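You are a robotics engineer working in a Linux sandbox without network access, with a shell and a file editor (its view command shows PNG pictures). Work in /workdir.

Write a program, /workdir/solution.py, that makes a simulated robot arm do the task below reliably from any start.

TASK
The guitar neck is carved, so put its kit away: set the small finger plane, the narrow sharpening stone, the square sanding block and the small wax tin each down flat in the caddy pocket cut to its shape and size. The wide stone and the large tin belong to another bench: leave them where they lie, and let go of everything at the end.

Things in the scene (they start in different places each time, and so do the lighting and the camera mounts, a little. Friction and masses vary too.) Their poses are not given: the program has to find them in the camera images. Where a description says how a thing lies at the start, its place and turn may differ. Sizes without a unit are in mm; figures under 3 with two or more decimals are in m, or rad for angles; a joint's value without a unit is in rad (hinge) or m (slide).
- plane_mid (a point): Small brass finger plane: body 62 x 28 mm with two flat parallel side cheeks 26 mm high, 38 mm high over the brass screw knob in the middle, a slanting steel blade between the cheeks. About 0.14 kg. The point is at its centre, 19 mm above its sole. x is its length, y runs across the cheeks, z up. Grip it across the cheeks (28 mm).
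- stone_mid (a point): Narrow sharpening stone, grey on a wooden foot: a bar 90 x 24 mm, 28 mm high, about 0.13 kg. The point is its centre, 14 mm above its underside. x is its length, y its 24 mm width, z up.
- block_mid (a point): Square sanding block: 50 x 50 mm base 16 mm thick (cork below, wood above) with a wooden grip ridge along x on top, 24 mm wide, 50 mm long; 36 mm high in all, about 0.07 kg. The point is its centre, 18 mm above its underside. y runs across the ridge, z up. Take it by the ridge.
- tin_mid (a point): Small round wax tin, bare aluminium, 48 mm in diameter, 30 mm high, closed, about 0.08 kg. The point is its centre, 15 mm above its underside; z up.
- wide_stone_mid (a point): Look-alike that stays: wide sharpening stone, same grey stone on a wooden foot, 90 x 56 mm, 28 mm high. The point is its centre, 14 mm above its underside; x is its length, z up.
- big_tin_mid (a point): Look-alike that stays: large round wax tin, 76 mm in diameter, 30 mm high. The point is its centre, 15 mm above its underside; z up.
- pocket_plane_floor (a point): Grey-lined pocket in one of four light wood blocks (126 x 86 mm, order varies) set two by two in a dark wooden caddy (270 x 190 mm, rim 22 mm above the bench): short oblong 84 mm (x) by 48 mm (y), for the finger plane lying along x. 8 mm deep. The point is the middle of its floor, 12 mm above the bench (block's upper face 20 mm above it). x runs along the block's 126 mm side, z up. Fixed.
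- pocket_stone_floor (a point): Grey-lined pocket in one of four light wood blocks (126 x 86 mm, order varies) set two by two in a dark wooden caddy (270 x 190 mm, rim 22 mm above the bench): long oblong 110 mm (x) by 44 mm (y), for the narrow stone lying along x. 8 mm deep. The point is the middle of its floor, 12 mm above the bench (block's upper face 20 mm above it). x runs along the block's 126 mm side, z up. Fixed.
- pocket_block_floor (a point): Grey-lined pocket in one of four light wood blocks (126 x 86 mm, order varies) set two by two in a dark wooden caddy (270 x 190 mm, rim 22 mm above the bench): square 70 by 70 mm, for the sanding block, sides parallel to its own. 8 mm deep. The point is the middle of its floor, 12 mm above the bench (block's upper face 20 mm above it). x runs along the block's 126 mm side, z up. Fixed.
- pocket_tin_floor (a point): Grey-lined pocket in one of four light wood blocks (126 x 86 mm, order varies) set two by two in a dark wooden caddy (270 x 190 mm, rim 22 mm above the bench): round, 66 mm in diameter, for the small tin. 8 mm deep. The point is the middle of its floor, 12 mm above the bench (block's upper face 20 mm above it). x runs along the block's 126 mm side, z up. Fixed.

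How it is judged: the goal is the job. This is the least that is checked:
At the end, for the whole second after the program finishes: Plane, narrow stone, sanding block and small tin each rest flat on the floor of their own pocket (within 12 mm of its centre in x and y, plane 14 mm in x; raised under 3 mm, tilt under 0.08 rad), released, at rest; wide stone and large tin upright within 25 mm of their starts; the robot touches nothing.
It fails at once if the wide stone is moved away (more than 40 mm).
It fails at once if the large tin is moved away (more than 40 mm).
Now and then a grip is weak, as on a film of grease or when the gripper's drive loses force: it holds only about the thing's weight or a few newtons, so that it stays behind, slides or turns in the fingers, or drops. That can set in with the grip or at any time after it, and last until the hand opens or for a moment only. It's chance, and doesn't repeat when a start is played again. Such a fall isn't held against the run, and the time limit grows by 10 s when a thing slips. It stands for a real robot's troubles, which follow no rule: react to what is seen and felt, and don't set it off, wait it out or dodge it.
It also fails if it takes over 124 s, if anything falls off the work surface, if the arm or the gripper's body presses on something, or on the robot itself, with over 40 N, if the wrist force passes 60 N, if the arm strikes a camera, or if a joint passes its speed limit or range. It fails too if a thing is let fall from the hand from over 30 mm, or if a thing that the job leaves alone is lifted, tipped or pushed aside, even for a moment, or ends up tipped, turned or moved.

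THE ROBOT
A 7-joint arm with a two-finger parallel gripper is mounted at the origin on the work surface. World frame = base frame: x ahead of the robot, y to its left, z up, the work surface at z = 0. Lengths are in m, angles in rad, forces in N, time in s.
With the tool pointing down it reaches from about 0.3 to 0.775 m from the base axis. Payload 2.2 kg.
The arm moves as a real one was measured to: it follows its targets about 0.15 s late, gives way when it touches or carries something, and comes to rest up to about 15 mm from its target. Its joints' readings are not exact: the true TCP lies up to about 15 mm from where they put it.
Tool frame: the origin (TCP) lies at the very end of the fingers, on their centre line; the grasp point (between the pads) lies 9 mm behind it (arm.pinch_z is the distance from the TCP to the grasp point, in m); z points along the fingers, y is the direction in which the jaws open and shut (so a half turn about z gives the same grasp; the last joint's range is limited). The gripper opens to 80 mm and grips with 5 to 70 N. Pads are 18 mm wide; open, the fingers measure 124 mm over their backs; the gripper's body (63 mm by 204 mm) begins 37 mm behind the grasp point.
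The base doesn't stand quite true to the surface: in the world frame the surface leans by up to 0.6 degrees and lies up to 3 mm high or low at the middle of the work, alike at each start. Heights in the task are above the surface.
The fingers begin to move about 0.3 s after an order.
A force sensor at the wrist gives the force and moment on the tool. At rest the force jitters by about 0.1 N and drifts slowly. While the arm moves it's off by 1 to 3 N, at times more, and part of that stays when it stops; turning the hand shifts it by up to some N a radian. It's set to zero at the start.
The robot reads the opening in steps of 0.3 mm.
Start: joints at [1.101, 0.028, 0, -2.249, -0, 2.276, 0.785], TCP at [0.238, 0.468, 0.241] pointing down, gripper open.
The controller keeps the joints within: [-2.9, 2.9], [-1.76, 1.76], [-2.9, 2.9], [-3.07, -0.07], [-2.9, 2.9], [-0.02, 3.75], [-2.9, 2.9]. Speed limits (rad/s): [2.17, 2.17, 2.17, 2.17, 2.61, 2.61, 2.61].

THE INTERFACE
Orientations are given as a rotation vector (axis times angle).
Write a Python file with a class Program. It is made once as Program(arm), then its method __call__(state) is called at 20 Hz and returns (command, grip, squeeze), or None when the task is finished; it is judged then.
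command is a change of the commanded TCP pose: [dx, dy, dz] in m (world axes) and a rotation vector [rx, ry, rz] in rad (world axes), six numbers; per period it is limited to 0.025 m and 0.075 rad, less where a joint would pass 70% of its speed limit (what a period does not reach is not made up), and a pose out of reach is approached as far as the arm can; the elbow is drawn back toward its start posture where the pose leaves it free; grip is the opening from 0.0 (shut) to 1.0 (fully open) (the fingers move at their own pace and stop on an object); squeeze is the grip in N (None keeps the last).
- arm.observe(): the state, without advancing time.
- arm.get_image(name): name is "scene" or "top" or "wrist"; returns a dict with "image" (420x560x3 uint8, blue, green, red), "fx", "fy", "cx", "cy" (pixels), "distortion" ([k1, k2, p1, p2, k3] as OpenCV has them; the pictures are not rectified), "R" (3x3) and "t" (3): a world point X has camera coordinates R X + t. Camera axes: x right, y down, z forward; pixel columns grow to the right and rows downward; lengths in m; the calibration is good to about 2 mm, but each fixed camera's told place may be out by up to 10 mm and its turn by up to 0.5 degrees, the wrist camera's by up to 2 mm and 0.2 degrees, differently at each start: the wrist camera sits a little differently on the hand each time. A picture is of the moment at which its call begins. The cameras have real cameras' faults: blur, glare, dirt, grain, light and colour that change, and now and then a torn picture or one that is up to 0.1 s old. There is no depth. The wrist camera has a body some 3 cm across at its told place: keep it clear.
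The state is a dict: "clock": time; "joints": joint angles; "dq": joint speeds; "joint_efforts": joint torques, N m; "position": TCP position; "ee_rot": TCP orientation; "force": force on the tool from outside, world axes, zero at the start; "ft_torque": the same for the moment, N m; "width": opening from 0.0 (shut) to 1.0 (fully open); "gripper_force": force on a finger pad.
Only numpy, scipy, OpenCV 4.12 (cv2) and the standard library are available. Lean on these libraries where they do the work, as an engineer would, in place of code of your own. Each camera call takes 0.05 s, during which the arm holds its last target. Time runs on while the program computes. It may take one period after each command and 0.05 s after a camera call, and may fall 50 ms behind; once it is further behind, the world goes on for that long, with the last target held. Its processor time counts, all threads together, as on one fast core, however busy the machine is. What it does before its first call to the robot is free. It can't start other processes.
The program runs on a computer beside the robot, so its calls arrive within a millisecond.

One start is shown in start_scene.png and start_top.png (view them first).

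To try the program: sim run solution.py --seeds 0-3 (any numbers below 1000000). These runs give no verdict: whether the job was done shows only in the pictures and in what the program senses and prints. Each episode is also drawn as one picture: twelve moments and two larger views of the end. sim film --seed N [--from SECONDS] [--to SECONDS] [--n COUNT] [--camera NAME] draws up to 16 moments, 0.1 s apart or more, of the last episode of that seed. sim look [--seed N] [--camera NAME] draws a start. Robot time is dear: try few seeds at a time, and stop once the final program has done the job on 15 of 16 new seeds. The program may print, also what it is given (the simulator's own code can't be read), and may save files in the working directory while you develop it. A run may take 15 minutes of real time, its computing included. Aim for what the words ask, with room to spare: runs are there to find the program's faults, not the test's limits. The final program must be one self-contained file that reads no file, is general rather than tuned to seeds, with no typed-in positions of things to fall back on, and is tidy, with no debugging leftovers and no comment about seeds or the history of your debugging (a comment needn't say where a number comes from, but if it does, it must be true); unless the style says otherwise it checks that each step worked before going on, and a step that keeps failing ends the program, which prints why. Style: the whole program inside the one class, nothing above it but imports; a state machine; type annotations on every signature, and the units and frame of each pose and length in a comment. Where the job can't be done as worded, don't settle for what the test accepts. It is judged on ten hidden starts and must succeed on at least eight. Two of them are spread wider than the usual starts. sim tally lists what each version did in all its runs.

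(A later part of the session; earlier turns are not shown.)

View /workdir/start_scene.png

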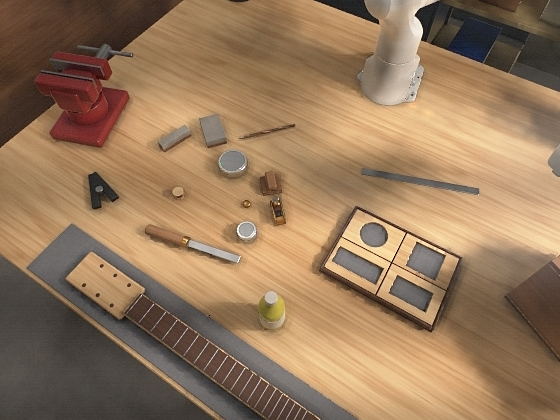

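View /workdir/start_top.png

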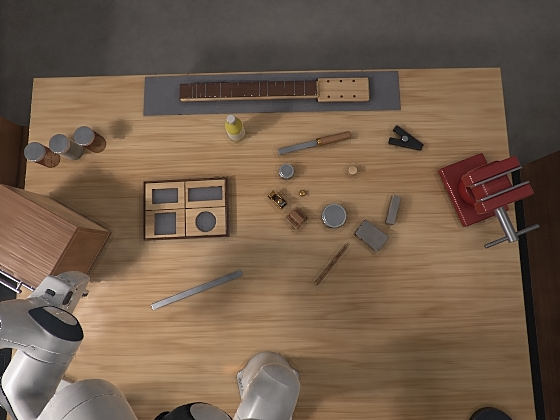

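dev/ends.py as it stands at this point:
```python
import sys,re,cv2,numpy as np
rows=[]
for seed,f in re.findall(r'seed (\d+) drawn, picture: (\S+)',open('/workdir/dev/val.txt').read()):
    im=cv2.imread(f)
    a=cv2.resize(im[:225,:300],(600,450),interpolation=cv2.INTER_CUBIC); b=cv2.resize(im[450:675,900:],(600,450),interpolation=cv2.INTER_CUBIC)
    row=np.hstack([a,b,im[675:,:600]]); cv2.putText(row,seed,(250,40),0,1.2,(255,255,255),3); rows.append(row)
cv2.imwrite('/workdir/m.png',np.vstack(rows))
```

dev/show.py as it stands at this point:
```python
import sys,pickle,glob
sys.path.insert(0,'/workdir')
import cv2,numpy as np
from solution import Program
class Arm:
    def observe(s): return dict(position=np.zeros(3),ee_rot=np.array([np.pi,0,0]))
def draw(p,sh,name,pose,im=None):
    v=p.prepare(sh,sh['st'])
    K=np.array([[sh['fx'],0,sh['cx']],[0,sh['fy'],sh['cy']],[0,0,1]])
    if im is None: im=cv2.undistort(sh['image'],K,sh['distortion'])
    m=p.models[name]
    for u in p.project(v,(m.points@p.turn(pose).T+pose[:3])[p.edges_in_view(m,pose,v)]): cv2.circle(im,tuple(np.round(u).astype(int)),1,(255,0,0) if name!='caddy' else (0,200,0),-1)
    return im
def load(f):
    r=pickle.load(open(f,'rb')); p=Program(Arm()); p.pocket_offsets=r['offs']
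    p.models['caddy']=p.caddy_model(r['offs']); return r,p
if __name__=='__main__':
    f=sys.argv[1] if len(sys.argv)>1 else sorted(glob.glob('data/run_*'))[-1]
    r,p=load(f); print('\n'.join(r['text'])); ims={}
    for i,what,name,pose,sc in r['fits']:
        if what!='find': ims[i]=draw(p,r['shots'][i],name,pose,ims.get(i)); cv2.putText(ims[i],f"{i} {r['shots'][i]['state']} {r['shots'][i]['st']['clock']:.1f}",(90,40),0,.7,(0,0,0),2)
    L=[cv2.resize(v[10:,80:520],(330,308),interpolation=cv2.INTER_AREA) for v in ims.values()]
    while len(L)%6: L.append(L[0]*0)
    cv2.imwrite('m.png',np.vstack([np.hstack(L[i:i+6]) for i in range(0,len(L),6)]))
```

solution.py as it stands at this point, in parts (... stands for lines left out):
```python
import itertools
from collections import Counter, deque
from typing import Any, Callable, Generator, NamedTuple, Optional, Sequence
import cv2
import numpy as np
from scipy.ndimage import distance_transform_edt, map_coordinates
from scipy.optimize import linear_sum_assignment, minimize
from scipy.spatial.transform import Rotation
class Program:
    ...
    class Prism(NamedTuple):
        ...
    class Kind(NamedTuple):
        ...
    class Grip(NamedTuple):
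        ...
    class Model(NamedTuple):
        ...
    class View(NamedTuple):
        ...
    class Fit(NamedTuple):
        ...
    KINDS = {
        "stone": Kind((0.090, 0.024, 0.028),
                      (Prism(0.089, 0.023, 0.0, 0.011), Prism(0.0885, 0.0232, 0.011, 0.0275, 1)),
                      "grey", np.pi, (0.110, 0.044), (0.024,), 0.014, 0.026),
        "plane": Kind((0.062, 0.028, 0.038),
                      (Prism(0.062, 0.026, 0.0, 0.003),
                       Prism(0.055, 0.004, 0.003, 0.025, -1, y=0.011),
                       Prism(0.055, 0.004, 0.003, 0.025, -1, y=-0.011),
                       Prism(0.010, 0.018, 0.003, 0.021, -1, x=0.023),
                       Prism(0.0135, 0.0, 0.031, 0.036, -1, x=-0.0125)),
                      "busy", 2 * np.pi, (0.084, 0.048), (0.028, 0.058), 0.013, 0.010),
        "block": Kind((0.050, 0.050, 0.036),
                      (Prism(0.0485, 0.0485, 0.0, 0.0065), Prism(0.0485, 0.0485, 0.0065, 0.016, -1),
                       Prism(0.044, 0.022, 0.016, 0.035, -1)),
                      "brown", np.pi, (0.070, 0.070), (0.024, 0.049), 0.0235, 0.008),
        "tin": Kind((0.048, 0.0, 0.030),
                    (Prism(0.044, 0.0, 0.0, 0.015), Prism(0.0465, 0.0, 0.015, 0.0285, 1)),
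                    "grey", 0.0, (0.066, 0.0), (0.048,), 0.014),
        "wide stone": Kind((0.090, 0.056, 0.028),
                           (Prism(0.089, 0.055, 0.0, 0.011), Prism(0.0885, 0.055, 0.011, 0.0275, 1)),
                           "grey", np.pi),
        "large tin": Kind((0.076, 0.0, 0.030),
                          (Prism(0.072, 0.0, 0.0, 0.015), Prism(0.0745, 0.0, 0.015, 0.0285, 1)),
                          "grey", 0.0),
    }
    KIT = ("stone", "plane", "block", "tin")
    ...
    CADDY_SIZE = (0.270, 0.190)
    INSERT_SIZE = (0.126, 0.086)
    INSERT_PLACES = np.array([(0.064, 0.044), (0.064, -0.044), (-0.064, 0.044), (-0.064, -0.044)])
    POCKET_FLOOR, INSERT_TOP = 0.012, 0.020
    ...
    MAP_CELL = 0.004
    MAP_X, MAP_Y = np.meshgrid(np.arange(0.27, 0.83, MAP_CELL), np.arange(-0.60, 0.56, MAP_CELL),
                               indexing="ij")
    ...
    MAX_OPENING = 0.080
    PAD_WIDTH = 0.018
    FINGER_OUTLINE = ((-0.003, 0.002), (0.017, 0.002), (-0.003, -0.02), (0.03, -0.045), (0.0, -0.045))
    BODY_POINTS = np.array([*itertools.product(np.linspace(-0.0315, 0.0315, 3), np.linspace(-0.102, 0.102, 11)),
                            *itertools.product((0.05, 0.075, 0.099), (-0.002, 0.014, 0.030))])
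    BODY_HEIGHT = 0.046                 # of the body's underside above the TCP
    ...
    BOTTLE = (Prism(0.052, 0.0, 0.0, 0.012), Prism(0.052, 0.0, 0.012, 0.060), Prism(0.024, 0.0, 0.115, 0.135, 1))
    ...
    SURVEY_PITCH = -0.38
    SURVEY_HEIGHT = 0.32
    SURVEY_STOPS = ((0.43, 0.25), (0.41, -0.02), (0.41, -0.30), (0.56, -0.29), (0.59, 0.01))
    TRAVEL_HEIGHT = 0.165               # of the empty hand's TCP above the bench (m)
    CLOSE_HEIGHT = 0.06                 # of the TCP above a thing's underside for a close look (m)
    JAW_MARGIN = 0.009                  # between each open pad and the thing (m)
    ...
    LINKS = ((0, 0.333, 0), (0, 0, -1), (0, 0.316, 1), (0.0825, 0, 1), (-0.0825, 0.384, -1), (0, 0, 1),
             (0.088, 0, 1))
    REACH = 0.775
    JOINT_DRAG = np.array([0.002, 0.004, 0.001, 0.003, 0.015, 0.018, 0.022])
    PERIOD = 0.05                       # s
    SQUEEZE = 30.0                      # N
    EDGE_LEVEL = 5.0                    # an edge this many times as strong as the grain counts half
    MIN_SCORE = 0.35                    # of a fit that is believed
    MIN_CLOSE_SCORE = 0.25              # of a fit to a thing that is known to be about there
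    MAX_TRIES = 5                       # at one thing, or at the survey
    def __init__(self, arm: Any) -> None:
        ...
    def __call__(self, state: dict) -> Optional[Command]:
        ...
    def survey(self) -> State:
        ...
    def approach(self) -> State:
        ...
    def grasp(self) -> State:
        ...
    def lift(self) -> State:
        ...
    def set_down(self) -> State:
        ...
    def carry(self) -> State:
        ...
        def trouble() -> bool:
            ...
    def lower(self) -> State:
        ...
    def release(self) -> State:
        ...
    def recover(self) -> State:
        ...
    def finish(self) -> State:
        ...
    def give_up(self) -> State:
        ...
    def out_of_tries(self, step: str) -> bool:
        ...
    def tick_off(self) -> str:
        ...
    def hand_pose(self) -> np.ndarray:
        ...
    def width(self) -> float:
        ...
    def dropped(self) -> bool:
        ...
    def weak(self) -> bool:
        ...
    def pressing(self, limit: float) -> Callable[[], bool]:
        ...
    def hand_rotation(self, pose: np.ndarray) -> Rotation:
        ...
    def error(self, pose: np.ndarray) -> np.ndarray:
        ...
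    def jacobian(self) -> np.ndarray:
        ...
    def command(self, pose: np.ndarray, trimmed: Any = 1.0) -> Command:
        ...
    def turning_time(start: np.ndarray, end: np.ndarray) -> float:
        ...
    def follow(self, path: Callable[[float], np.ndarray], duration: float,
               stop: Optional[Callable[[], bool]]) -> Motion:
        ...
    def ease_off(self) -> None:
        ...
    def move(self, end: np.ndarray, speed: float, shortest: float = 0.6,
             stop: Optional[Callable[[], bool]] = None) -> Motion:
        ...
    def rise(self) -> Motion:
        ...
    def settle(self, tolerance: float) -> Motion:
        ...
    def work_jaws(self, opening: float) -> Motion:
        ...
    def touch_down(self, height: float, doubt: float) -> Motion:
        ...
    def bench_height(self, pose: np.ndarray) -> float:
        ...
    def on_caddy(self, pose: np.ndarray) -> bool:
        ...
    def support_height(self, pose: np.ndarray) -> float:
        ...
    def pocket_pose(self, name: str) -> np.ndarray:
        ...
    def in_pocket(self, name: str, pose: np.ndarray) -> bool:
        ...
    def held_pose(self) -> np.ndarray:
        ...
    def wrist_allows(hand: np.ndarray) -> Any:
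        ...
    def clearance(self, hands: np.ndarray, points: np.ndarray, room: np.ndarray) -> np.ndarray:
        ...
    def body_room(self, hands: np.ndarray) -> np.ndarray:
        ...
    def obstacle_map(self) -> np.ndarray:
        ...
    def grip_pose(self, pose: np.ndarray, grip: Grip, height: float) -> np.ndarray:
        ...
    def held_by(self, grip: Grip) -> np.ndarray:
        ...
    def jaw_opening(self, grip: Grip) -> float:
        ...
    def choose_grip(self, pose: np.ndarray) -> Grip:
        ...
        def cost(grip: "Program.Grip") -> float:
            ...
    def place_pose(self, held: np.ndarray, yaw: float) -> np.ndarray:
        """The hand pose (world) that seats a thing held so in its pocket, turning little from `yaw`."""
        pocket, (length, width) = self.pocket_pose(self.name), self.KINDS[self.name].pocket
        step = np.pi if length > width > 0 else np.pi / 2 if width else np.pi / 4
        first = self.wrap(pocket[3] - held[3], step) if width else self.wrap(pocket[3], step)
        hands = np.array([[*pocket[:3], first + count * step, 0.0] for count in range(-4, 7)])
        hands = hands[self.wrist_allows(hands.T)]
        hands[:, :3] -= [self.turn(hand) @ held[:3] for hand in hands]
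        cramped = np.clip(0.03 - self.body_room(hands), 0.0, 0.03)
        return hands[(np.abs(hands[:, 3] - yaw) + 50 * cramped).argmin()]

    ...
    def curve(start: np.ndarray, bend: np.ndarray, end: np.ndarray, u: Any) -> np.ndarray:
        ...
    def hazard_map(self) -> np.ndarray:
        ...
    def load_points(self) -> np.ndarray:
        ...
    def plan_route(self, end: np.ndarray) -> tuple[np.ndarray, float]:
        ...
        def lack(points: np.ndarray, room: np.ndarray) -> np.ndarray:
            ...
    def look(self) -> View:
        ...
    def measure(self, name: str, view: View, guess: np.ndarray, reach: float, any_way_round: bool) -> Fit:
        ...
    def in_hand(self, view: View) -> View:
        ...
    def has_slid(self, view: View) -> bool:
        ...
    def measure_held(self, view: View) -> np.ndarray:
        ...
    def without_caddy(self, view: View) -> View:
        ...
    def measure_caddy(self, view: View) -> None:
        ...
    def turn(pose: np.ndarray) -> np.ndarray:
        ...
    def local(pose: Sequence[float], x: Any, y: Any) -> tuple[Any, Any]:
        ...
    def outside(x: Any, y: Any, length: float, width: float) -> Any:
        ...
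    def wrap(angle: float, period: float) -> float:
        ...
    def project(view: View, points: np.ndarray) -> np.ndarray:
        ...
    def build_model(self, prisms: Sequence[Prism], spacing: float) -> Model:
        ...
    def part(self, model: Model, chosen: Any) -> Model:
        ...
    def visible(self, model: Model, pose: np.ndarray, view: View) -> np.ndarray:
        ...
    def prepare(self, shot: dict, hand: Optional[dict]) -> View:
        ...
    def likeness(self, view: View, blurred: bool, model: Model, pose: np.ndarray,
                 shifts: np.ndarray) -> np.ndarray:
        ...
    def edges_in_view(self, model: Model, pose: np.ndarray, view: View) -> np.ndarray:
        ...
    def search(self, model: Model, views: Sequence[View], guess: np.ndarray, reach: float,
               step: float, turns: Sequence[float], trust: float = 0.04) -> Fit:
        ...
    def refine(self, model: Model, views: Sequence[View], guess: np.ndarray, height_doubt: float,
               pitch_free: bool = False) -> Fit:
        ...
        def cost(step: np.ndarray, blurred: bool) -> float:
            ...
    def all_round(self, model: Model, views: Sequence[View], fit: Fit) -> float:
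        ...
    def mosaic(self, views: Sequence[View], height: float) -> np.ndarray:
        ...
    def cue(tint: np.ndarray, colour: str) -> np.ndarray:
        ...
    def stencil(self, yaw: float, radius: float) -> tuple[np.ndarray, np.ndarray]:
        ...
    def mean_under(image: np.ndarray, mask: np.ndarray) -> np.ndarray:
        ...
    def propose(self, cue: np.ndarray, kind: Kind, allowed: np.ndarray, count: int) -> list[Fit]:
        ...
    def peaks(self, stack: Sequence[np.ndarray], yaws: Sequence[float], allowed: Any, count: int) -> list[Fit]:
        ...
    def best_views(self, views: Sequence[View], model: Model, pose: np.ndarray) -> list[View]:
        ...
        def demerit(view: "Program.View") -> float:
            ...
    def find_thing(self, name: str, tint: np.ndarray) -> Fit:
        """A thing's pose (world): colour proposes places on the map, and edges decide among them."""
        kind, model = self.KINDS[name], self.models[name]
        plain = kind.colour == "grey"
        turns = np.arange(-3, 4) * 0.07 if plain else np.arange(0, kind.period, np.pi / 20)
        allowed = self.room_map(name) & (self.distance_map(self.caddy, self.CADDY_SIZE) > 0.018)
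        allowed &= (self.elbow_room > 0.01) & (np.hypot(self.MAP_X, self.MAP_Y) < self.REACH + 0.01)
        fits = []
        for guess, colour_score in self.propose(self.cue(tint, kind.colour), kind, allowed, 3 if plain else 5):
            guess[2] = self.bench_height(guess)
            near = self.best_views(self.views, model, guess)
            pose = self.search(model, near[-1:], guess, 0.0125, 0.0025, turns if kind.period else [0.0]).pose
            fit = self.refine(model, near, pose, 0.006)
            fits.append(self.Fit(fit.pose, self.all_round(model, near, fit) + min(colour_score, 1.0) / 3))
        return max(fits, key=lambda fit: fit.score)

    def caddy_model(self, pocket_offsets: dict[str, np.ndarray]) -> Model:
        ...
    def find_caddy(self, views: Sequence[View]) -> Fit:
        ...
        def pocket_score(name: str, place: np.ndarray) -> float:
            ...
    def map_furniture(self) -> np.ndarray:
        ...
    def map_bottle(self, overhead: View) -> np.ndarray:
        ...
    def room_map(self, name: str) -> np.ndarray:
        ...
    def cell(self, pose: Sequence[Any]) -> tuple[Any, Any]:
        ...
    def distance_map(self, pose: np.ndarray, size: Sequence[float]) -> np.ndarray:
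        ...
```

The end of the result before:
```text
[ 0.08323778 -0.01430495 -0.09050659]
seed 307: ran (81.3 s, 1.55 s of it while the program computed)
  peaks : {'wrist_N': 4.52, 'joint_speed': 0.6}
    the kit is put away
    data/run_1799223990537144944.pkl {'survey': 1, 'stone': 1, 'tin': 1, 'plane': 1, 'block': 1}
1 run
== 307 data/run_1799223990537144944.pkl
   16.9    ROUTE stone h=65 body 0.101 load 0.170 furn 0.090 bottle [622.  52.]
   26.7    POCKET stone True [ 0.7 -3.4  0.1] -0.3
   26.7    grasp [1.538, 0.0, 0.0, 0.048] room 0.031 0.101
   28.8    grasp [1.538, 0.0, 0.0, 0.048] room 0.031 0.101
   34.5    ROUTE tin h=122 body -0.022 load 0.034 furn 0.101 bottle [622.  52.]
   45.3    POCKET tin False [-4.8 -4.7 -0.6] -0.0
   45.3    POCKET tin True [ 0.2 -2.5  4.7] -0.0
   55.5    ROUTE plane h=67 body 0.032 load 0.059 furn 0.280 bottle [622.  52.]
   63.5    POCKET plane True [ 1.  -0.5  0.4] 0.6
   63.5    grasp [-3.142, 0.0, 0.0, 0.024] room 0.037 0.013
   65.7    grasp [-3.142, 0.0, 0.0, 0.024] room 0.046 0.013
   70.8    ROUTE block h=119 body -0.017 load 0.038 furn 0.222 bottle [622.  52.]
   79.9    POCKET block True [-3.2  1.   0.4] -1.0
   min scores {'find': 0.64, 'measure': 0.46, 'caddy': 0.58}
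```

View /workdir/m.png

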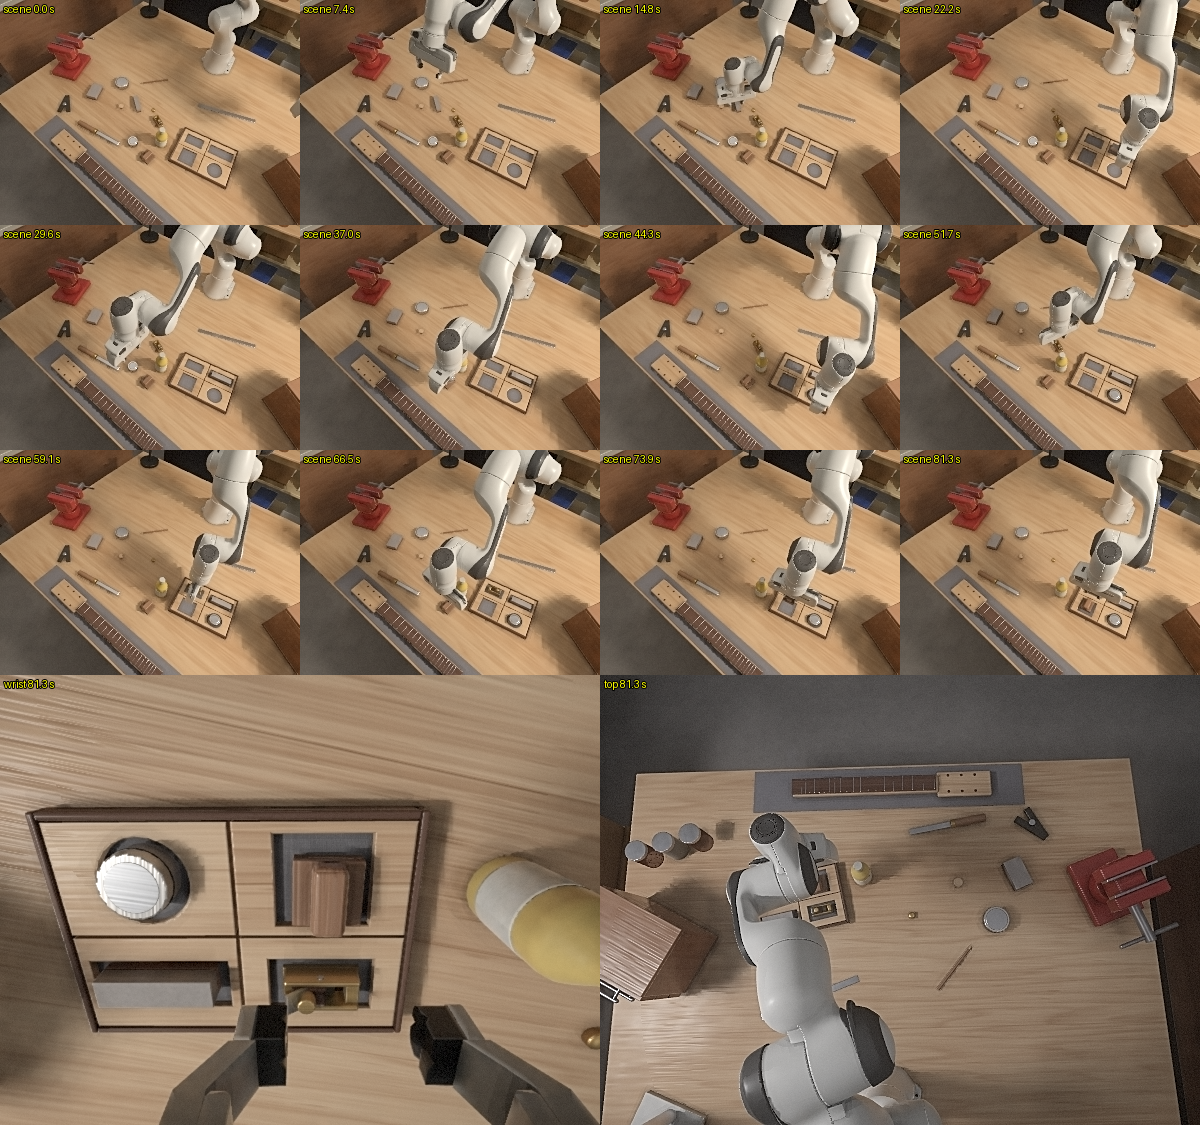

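```bash
cd /workdir && python3 - <<'E'
exec(open('dev/ed.py').read())
rep("- yaw) + 50 * cramped)","- yaw) + 150 * cramped)")
save()
E
cat > dev/t10.py <<'E'
import sys,pickle,numpy as np,time
from collections import Counter
sys.path.insert(0,'/workdir'); from solution import Program
np.set_printoptions(suppress=True,precision=3,linewidth=200)
r=pickle.load(open('/workdir/data/run_1799223990537144944.pkl','rb'))
class A:
    def observe(a): return r['log'][0]
p=Program(A()); p.views=[p.prepare(s,s['st']) for s in r['shots'][1:6]]
c0=p.find_caddy(p.views).pose; p.caddy=c0; p.furniture_room=p.map_furniture(); p.heights=[(*c0[:3],1)]
rng=np.random.default_rng(int(sys.argv[1])); C=Counter(); T=[]
for it in range(150):
    p.caddy=np.array([rng.uniform(.42,.58),rng.uniform(.18,.32),0,np.pi/2+rng.uniform(-.35,.35),0]); p.heights=[(.5,0,0,1)]
    p.pocket_offsets=dict(zip(p.KIT,p.INSERT_PLACES[rng.permutation(4)]))
    while 1:
        b=np.array([rng.uniform(.45,.75),rng.uniform(-.15,.15),0,0,0])
        if p.outside(*p.local(p.caddy,*b[:2]),*p.CADDY_SIZE)>.06: break
    p.bottle_room=p.distance_map(b,(.052,0)); p.elbow_room=np.minimum(p.bottle_room,p.furniture_room)
    p.clutter=(p.bottle_room<0)*1.0
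    p.name=n=p.KIT[it%4]
    while 1:
        q=np.array([rng.uniform(.35,.73),rng.uniform(-.3,.1),0,rng.uniform(-3,3),0])
        if .085<np.hypot(*(q-b)[:2])<.25 and np.hypot(*q[:2])<.75 and p.outside(*p.local(p.caddy,*q[:2]),*p.CADDY_SIZE)>.06: break
    p.things={n:q}; p.goal=np.array([.5,0,.2,rng.uniform(-1.5,1.5),0])
    t=time.process_time(); g=p.grip=p.choose_grip(q); t1=time.process_time()
    p.held=p.held_by(g); p.held_width=g.width; p.goal=p.grip_pose(q,g,p.KINDS[n].grip_height+.03)
    e=p.place_pose(p.held,p.goal[3]); bend,h=p.plan_route(e); T.append((t1-t,time.process_time()-t1))
    R=p.curve(p.goal,bend,e,np.linspace(0,1,200))
    lvl=0 if h<.1 else 1 if h<.14 else 2
    body=p.clearance(R,p.BODY_POINTS,p.bottle_room); load=p.clearance(R,p.load_points(),p.bottle_room); f=p.clearance(R,p.BODY_POINTS,p.furniture_room)
    gap=min(f.min(),[min(body.min(),load.min()),load.min(),1][lvl]); C[lvl]+=1
    if min(gap,body[0],body[-1])<.014: print(it,n,'lvl',lvl,'gap',round(gap,3),'ends',body[[0,-1]],'d',round(np.hypot(*(q-b)[:2]),3),np.array(g),'reach',np.hypot(R[:,0],R[:,1]).max().round(3))
print(C,np.mean(T,0))
E
export OMP_NUM_THREADS=1 OPENBLAS_NUM_THREADS=1; python3 dev/t10.py 1 & python3 dev/t10.py 2; wait
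```

```text
28 stone lvl 0 gap 0.013 ends [0.025 0.385] d 0.152 [3.142 0.    0.    0.024] reach 0.611
Counter({0: 137, 1: 12, 2: 1}) [0.021 0.043]
129 plane lvl 0 gap 0.011 ends [0.099 0.348] d 0.231 [0.    0.    0.    0.028] reach 0.618
Counter({0: 133, 1: 15, 2: 2}) [0.022 0.044]
```

```bash
cd /workdir && awk 'length>117' solution.py; md5sum solution.py; sim run solution.py --seeds 400-403 | tee dev/val.txt | grep -v -E "drawn|printed:" | sed 's/(forces.*limit)//'; python3 dev/ends.py
```

View /workdir/m.png

```text
bb71bfe4ad2bb648b9e8a55d04fb9ea6  solution.py
seed 400: ran (45.42 s, 2.92 s of it while the program computed)
  peaks : {'wrist_N': 2.81, 'joint_speed': 0.54}
    giving up: the block was not found
seed 401: ran (79.09 s, 1.84 s of it while the program computed)
  peaks : {'wrist_N': 4.31, 'joint_speed': 0.61}
    the kit is put away
seed 402: ran (77.52 s, 2.02 s of it while the program computed)
  peaks : {'wrist_N': 4.26, 'joint_speed': 0.58}
    the block has shifted in the fingers
    the kit is put away
seed 403: ran (79.91 s, 2.01 s of it while the program computed)
  peaks : {'wrist_N': 4.44, 'joint_speed': 0.56}
    the kit is put away
4 run
```

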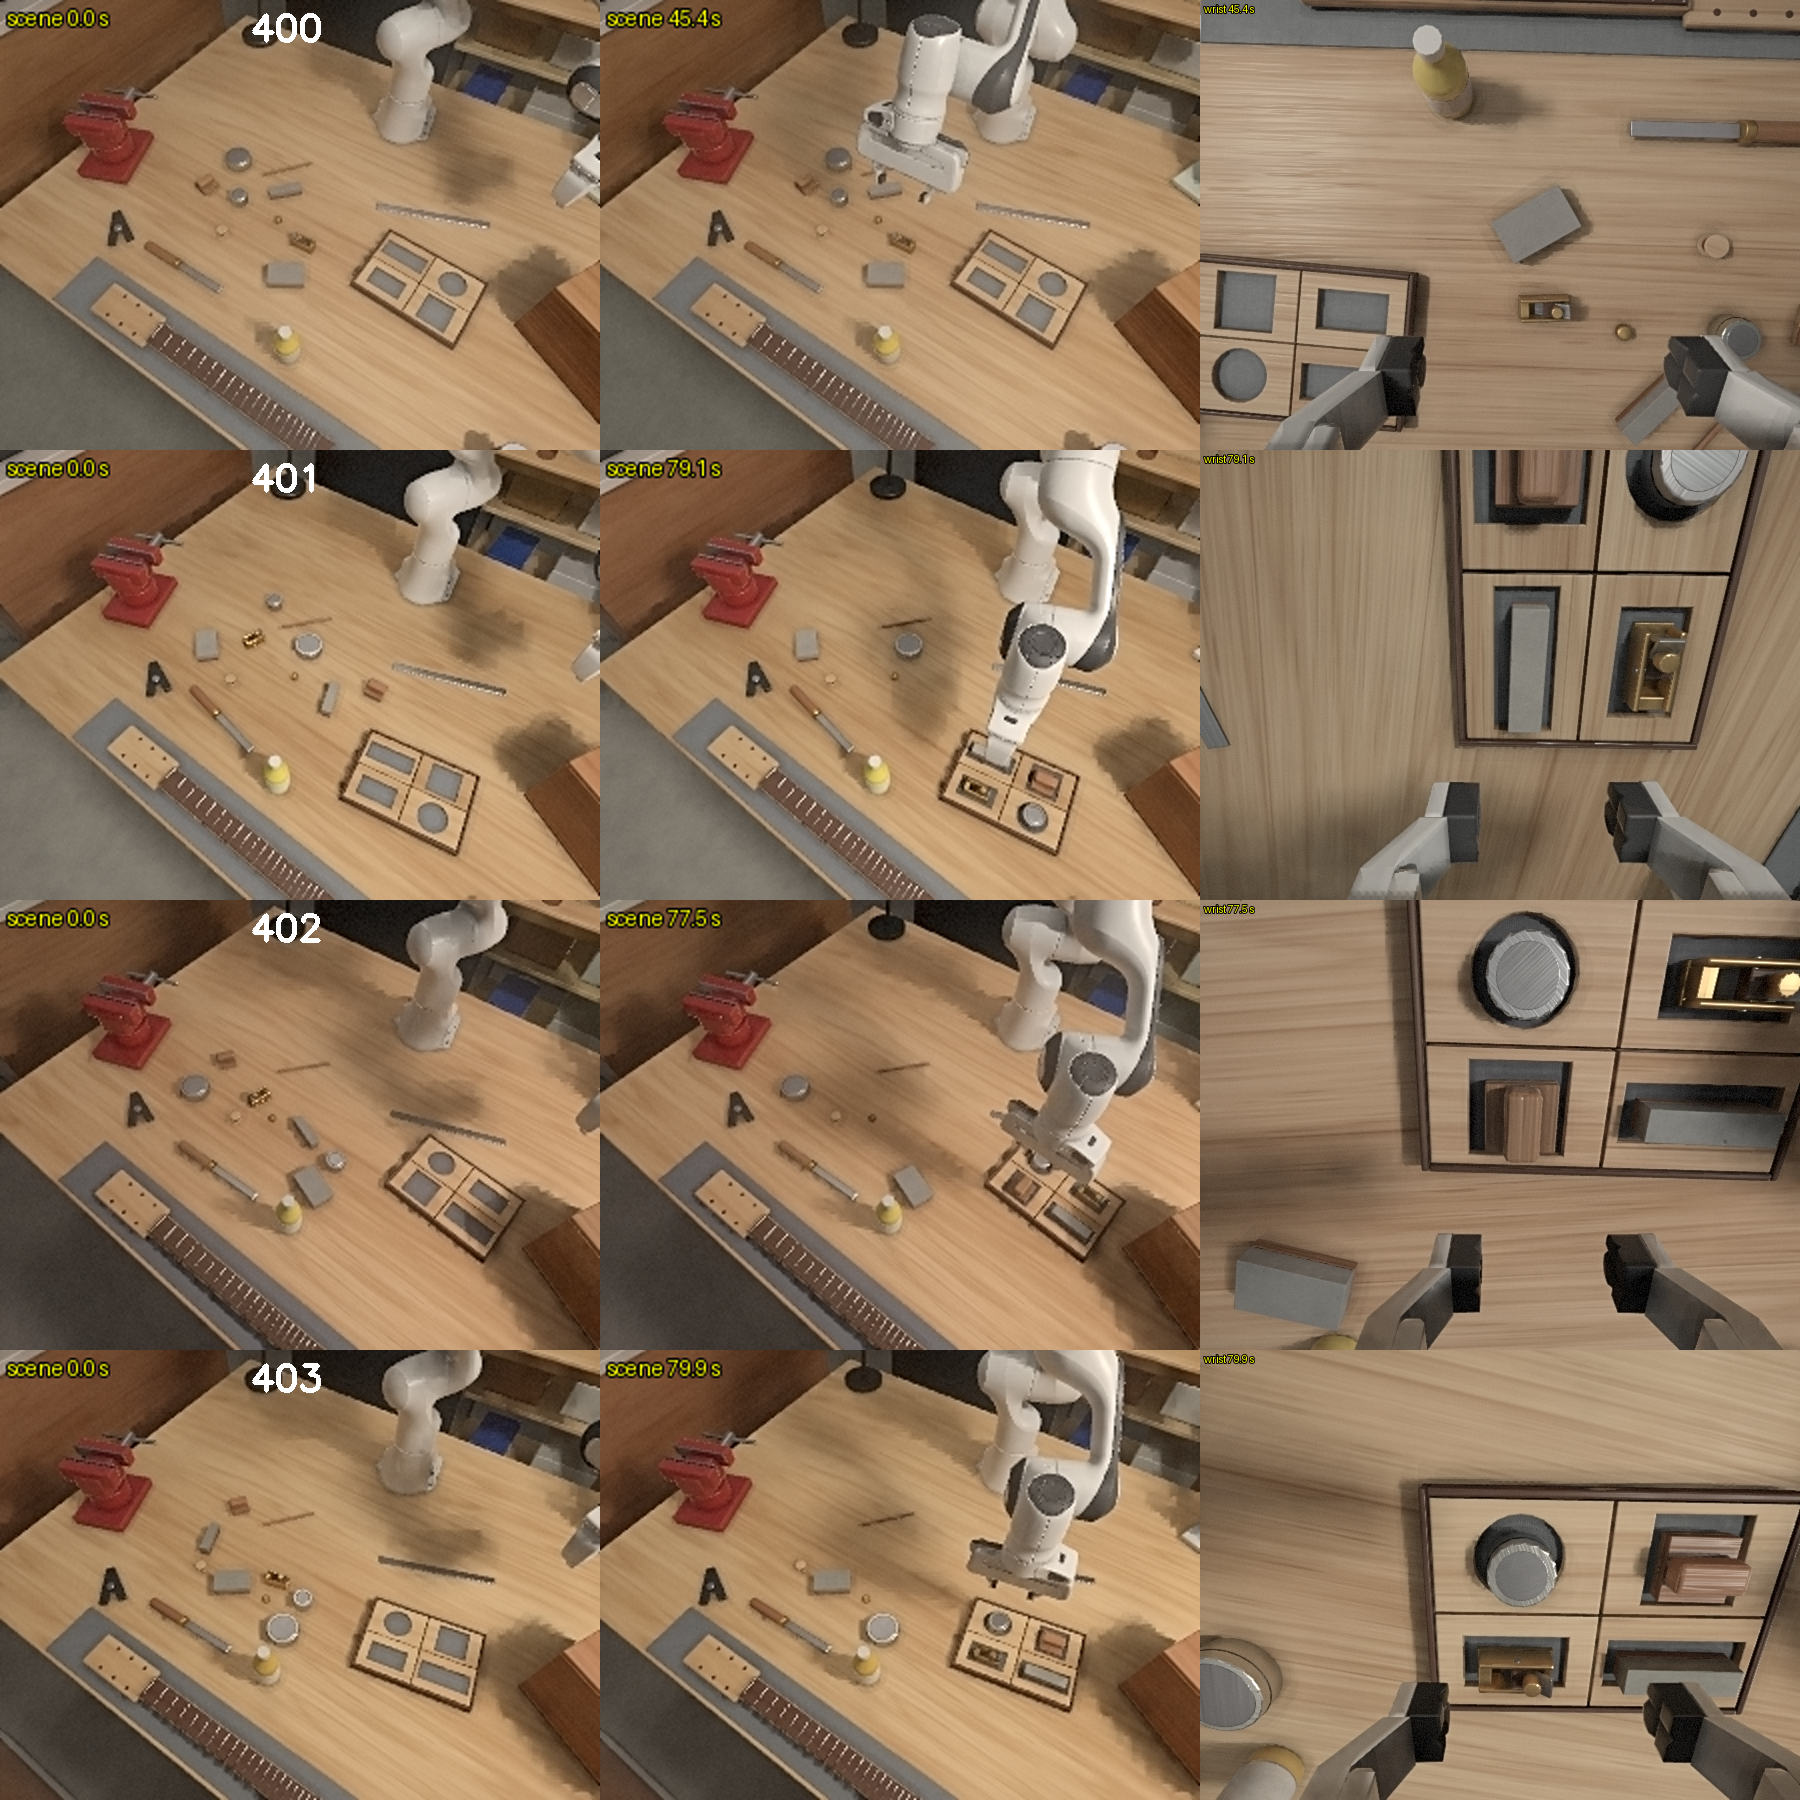

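```bash
cd /workdir && (cat solution.py dev/wrap.py; cat <<'E'

Logged = Program
class Program(Logged):
    def __call__(s, st):
        r=Logged.__call__(s,st)
        if r is not None and len(s.rec['shots'])>=6: s.save(); return None
        return r
E
) > dev/surv.py; sim run dev/surv.py --seeds 400 | tee dev/out.txt; f=$(grep -o 'data/run_[0-9]*.pkl' dev/out.txt); python3 dev/show.py $f; cat dev/t7.py
```

View /workdir/m.png

```text
seed 400: ran (11.13 s, 1.43 s of it while the program computed)
  peaks (forces smoothed over 0.04 s; joint_speed as a share of its limit): {'wrist_N': 2.81, 'joint_speed': 0.54}
  printed:
    data/run_1799224132695681521.pkl {'survey': 2}
seed 400 drawn, picture: /workdir/pics/film_48_400.png
1 run
0.0 -> survey stone w=80.1 err=[ 0.7 -0.7  0.3  3.6 -1.8 -3.7] z=239.7 F=[0. 0. 0.]
8.3    find caddy [482.5 270.7   7.3  85.4   0. ] 1.05
8.3    find wide stone [628.6 -15.3   5.3 120.    0. ] 1.40
8.3    find large tin [ 385.5 -339.3    3.7    0.     0. ] 1.34
8.3    find tin [ 497.2 -254.7    3.8    0.     0. ] 1.68
8.3    find stone [ 410.1 -158.5    2.3  134.4    0. ] 1.38
8.3    find plane [ 505.6 -364.2    3.7  167.7    0. ] 0.45
8.3    find block [ 734.6 -281.3   10.4   87.8    0. ] 0.24
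import sys,time; sys.path.insert(0,'dev')
from show import *
import solution
np.set_printoptions(suppress=True,linewidth=200,precision=2)
src=open('solution.py').read().replace("        return max(fits, key=lambda fit: fit.score)\n","        print(' ',name,np.sort([f.score for f in fits])[::-1][:2],end='')\n        return max(fits, key=lambda fit: fit.score)\n").replace("        order = linear","        S=np.array(scores); print(' pockets',np.sort([S[range(4),list(q)].sum() for q in itertools.permutations(range(4))])[::-1][:2],np.array([f[0].score for f in fits]),end='')\n        order = linear").replace("        return np.minimum(room, self.dist","        self.bot=(pose,model,near[-1])\n        return np.minimum(room, self.dist")
exec(src)
rows=[]
for f in (sys.argv[1:] or sorted(glob.glob('data/survey*.pkl'))+sorted(glob.glob('data/run*.pkl'))[1:]):
    r=pickle.load(open(f,'rb')); p=Program(Arm()); t=time.process_time()
    top,sh=(r[0][0],[r[0][i] for i in(3,5,7)]) if 'surv' in f else (r['shots'][0],r['shots'][1:6])
    p.views=[p.prepare(s,s['st']) for s in sh]; c=p.find_caddy(p.views); p.caddy=c.pose; p.heights=[(*c.pose[:3],1)]; print(f' caddy {c.score:.2f}',end='')
    p.elbow_room=p.map_tall_things(p.prepare(top,None)); tint=p.mosaic(p.views,c.pose[2]+.025)
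    for n in ("wide stone", "large tin", "tin", "stone", "plane", "block"): p.things[n]=p.find_thing(n,tint).pose
    print(' t',round(time.process_time()-t,1))
    im=(np.dstack([p.cue(tint,k) for k in('grey','brown')]+[p.elbow_room<=0])*170).clip(0,255).astype(np.uint8)
    for n,v in p.things.items(): cv2.putText(im,n[:2],p.cell(v)[::-1],0,.35,(255,255,255))
    pose,m,v=p.bot; p.models['b']=m; s=sh[[x is v for x in p.views].index(True)]; o=draw(p,s,'b',pose); u=p.project(v,pose[:3]+[0,0,.06])
    rows.append(np.hstack([im,cv2.getRectSubPix(o,(140,im.shape[0]),tuple(map(float,u)))]))
while len(rows)%3: rows.append(rows[0]*0)
cv2.imwrite('m.png',cv2.resize(np.vstack([np.hstack(rows[i:i+3]) for i in range(0,len(rows),3)]),None,fx=1.4,fy=1.4))
Traceback (most recent call last):
  File "/workdir/dev/show.py", line 24, in <module>
    cv2.imwrite('m.png',np.vstack([np.hstack(L[i:i+6]) for i in range(0,len(L),6)]))
                        ~~~~~~~~~^^^^^^^^^^^^^^^^^^^^^^^^^^^^^^^^^^^^^^^^^^^^^^^^^^
ValueError: need at least one array to concatenate
```

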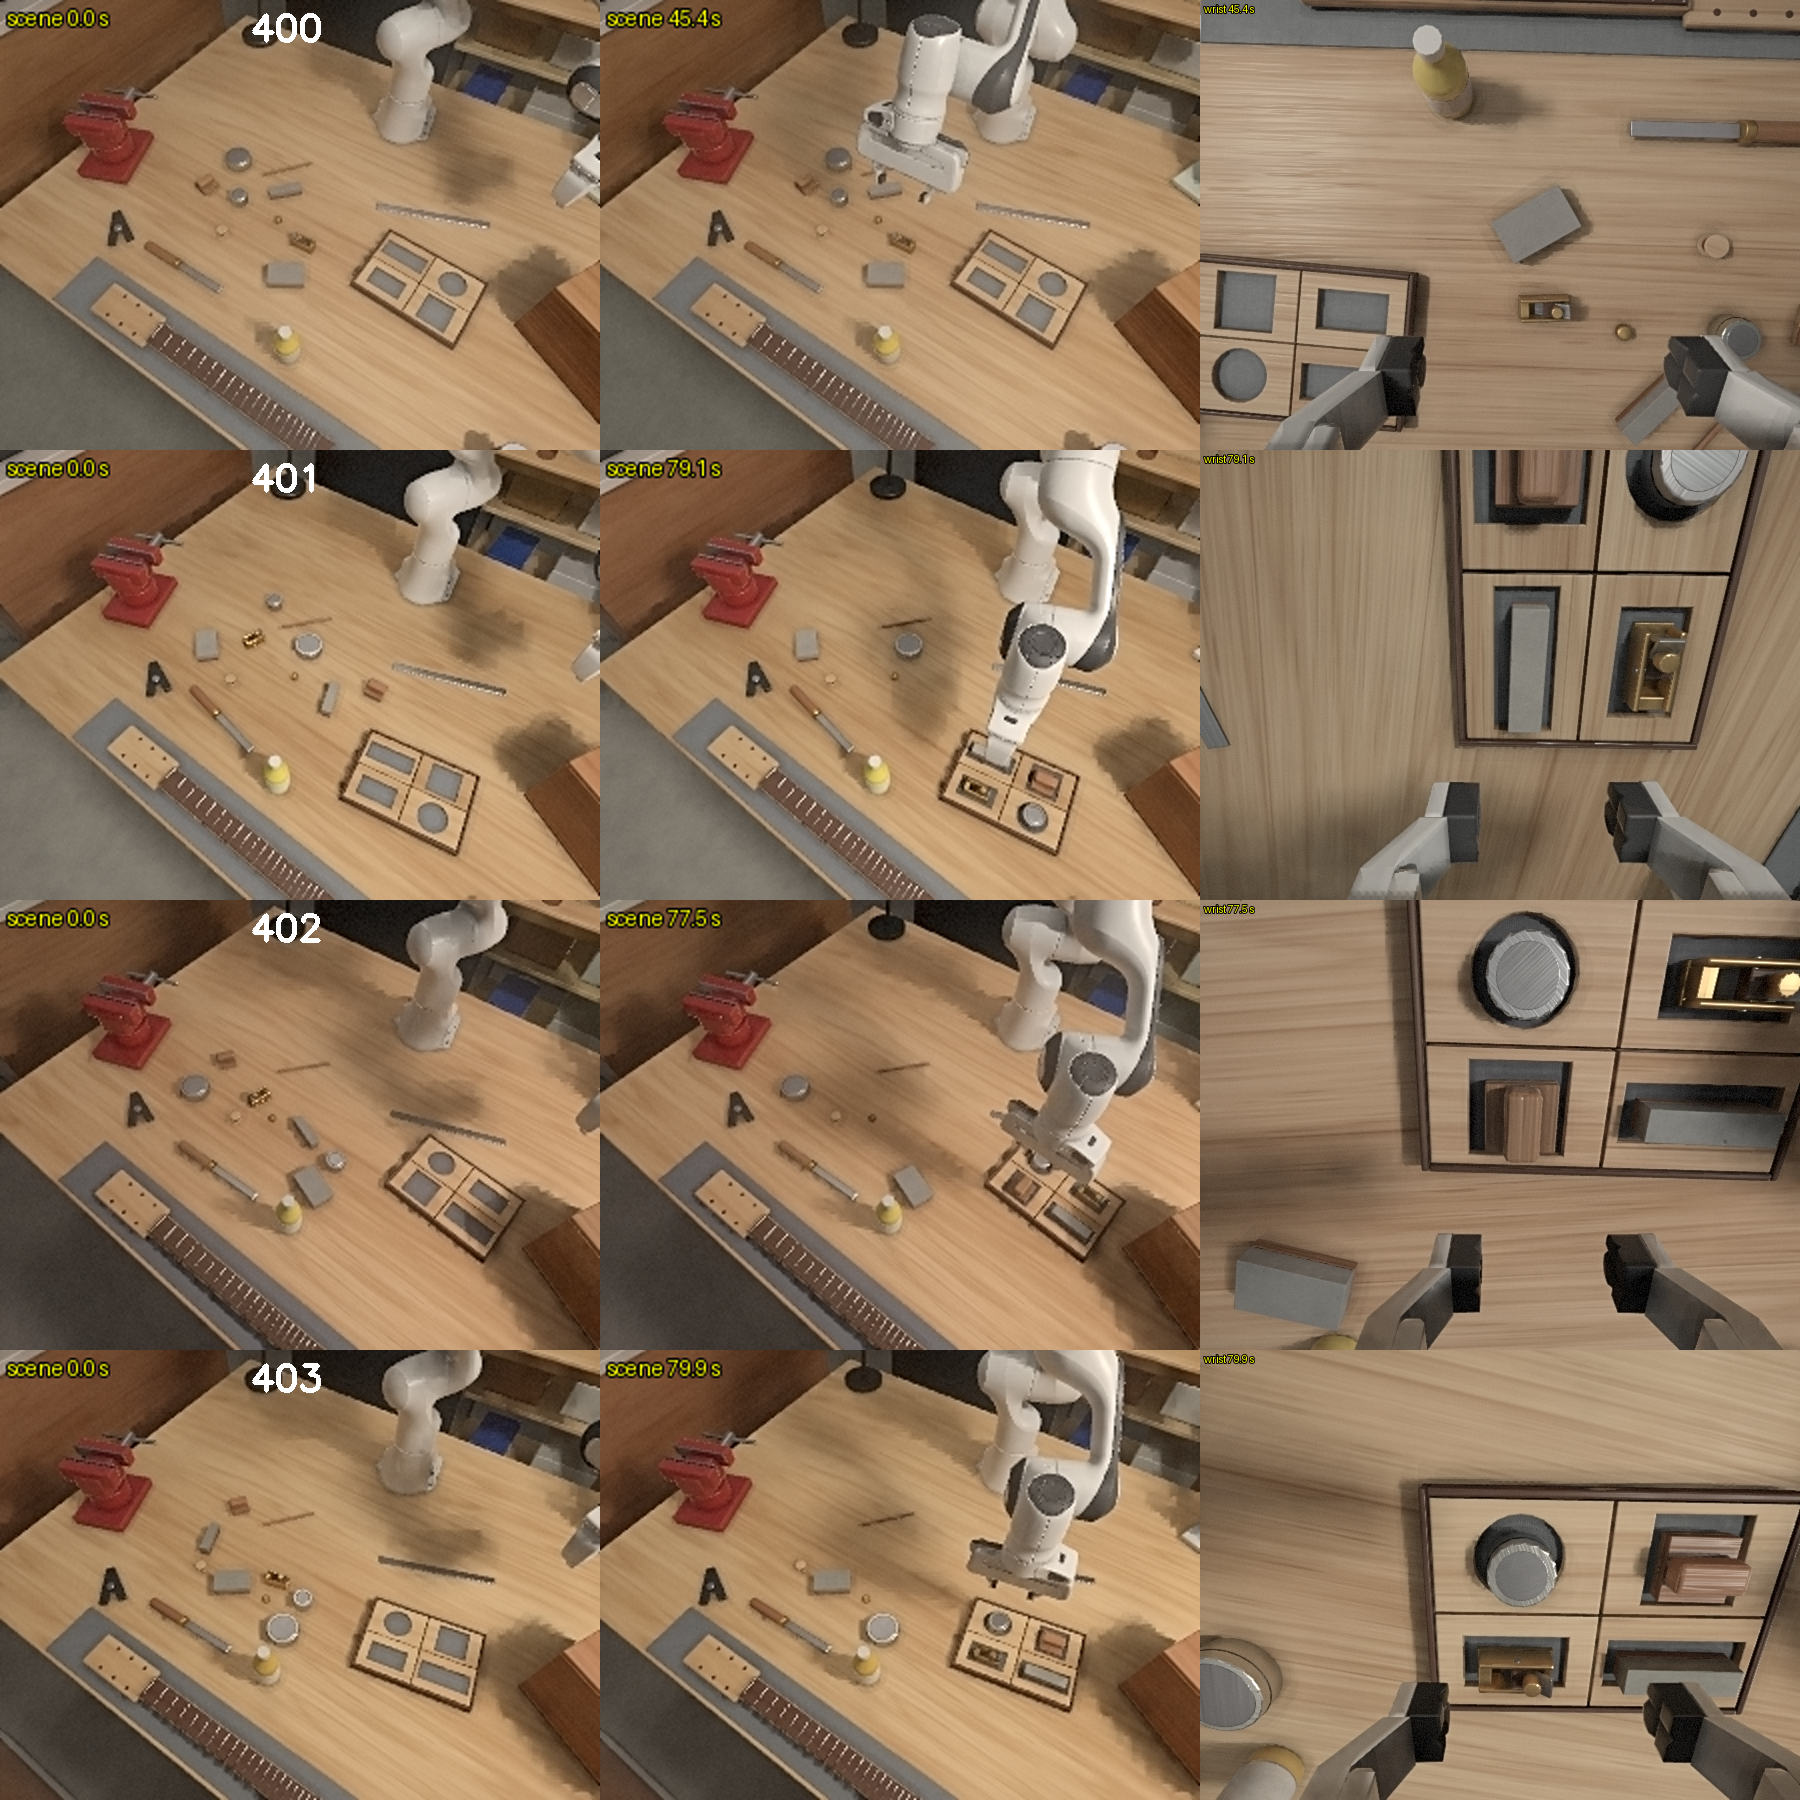

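```bash
cd /workdir && cat > dev/t11.py <<'E'
import sys,time; sys.path.insert(0,'dev')
from show import *
np.set_printoptions(suppress=True,linewidth=200,precision=2)
src=open('solution.py').read().replace("            fits.append(self.Fit(fit.pose, self.all_round(model, near, fit) + min(colour_score, 1.0) / 3))\n","            fits.append(self.Fit(fit.pose, self.all_round(model, near, fit) + min(colour_score, 1.0) / 3))\n            if not plain: print(name,guess[:4]*[1e3,1e3,1e3,57],fit.pose[:4]*[1e3,1e3,1e3,57],'col %.2f fit %.2f tot %.2f'%(colour_score,fit.score,fits[-1].score),len(near))\n")
exec(src)
r=pickle.load(open(sys.argv[1],'rb')); p=Program(Arm())
top,sh=r['shots'][0],r['shots'][1:6]
p.views=[p.prepare(s,s['st']) for s in sh]; c=p.find_caddy(p.views); p.caddy=c.pose; p.heights=[(*c.pose[:3],1)]
p.elbow_room=np.minimum(p.map_bottle(p.prepare(top,None)),p.map_furniture()); tint=p.mosaic(p.views,c.pose[2]+.025)
for n in ("wide stone", "large tin", "tin", "stone", "plane", "block"): p.things[n]=p.find_thing(n,tint).pose
im=[cv2.cvtColor((a*200).clip(0,255).astype(np.uint8)[::-1,::-1],8) for a in(p.cue(tint,'busy'),p.cue(tint,'brown'),(p.elbow_room>0.01)*1.)]
im=[cv2.resize(a,(560,420)) for a in im]
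L=[s['image'] for s in sh]+[top['image']]+im
cv2.imwrite('m.png',np.vstack([np.hstack(L[i:i+3]) for i in(0,3,6)]))
E
export OMP_NUM_THREADS=1 OPENBLAS_NUM_THREADS=1; python3 dev/t11.py data/run_1799224132695681521.pkl
```

View /workdir/m.png

```text
plane [ 466.   -600.      7.25    0.  ] [ 479.77 -601.5     4.53  214.19] col 0.44 fit 0.21 tot 0.22 1
plane [ 314.   -164.      7.25  156.69] [ 319.98 -162.49    6.88  484.  ] col 0.43 fit 0.14 tot 0.12 1
plane [ 330.   -192.      7.25  100.73] [ 321.73 -203.43    6.1   319.9 ] col 0.42 fit 0.29 tot 0.24 1
plane [ 498.   -136.      7.25   89.54] [ 499.86 -148.29   -0.62   96.25] col 0.40 fit 0.20 tot 0.25 2
plane [ 498.   -384.      7.25  167.88] [ 498.76 -392.8     6.48  345.42] col 0.38 fit 0.27 tot 0.33 2
block [ 730.   -288.      7.25   55.96] [ 734.55 -281.27   10.77   87.93] col 0.46 fit 0.37 tot 0.24 2
block [ 506.   -356.      7.25   67.15] [ 504.95 -364.51   -2.62  165.15] col 0.43 fit 0.64 tot 0.67 2
block [ 474.   -600.      7.25   44.77] [ 460.65 -606.71    2.89  175.17] col 0.30 fit 0.25 tot 0.11 1
block [ 338.   -196.      7.25   78.34] [ 333.54 -186.6     8.53   91.23] col 0.25 fit 0.16 tot 0.13 2
block [ 314.   -164.      7.25   89.54] [ 312.37 -149.16    7.39  136.19] col 0.23 fit 0.17 tot 0.04 1
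```

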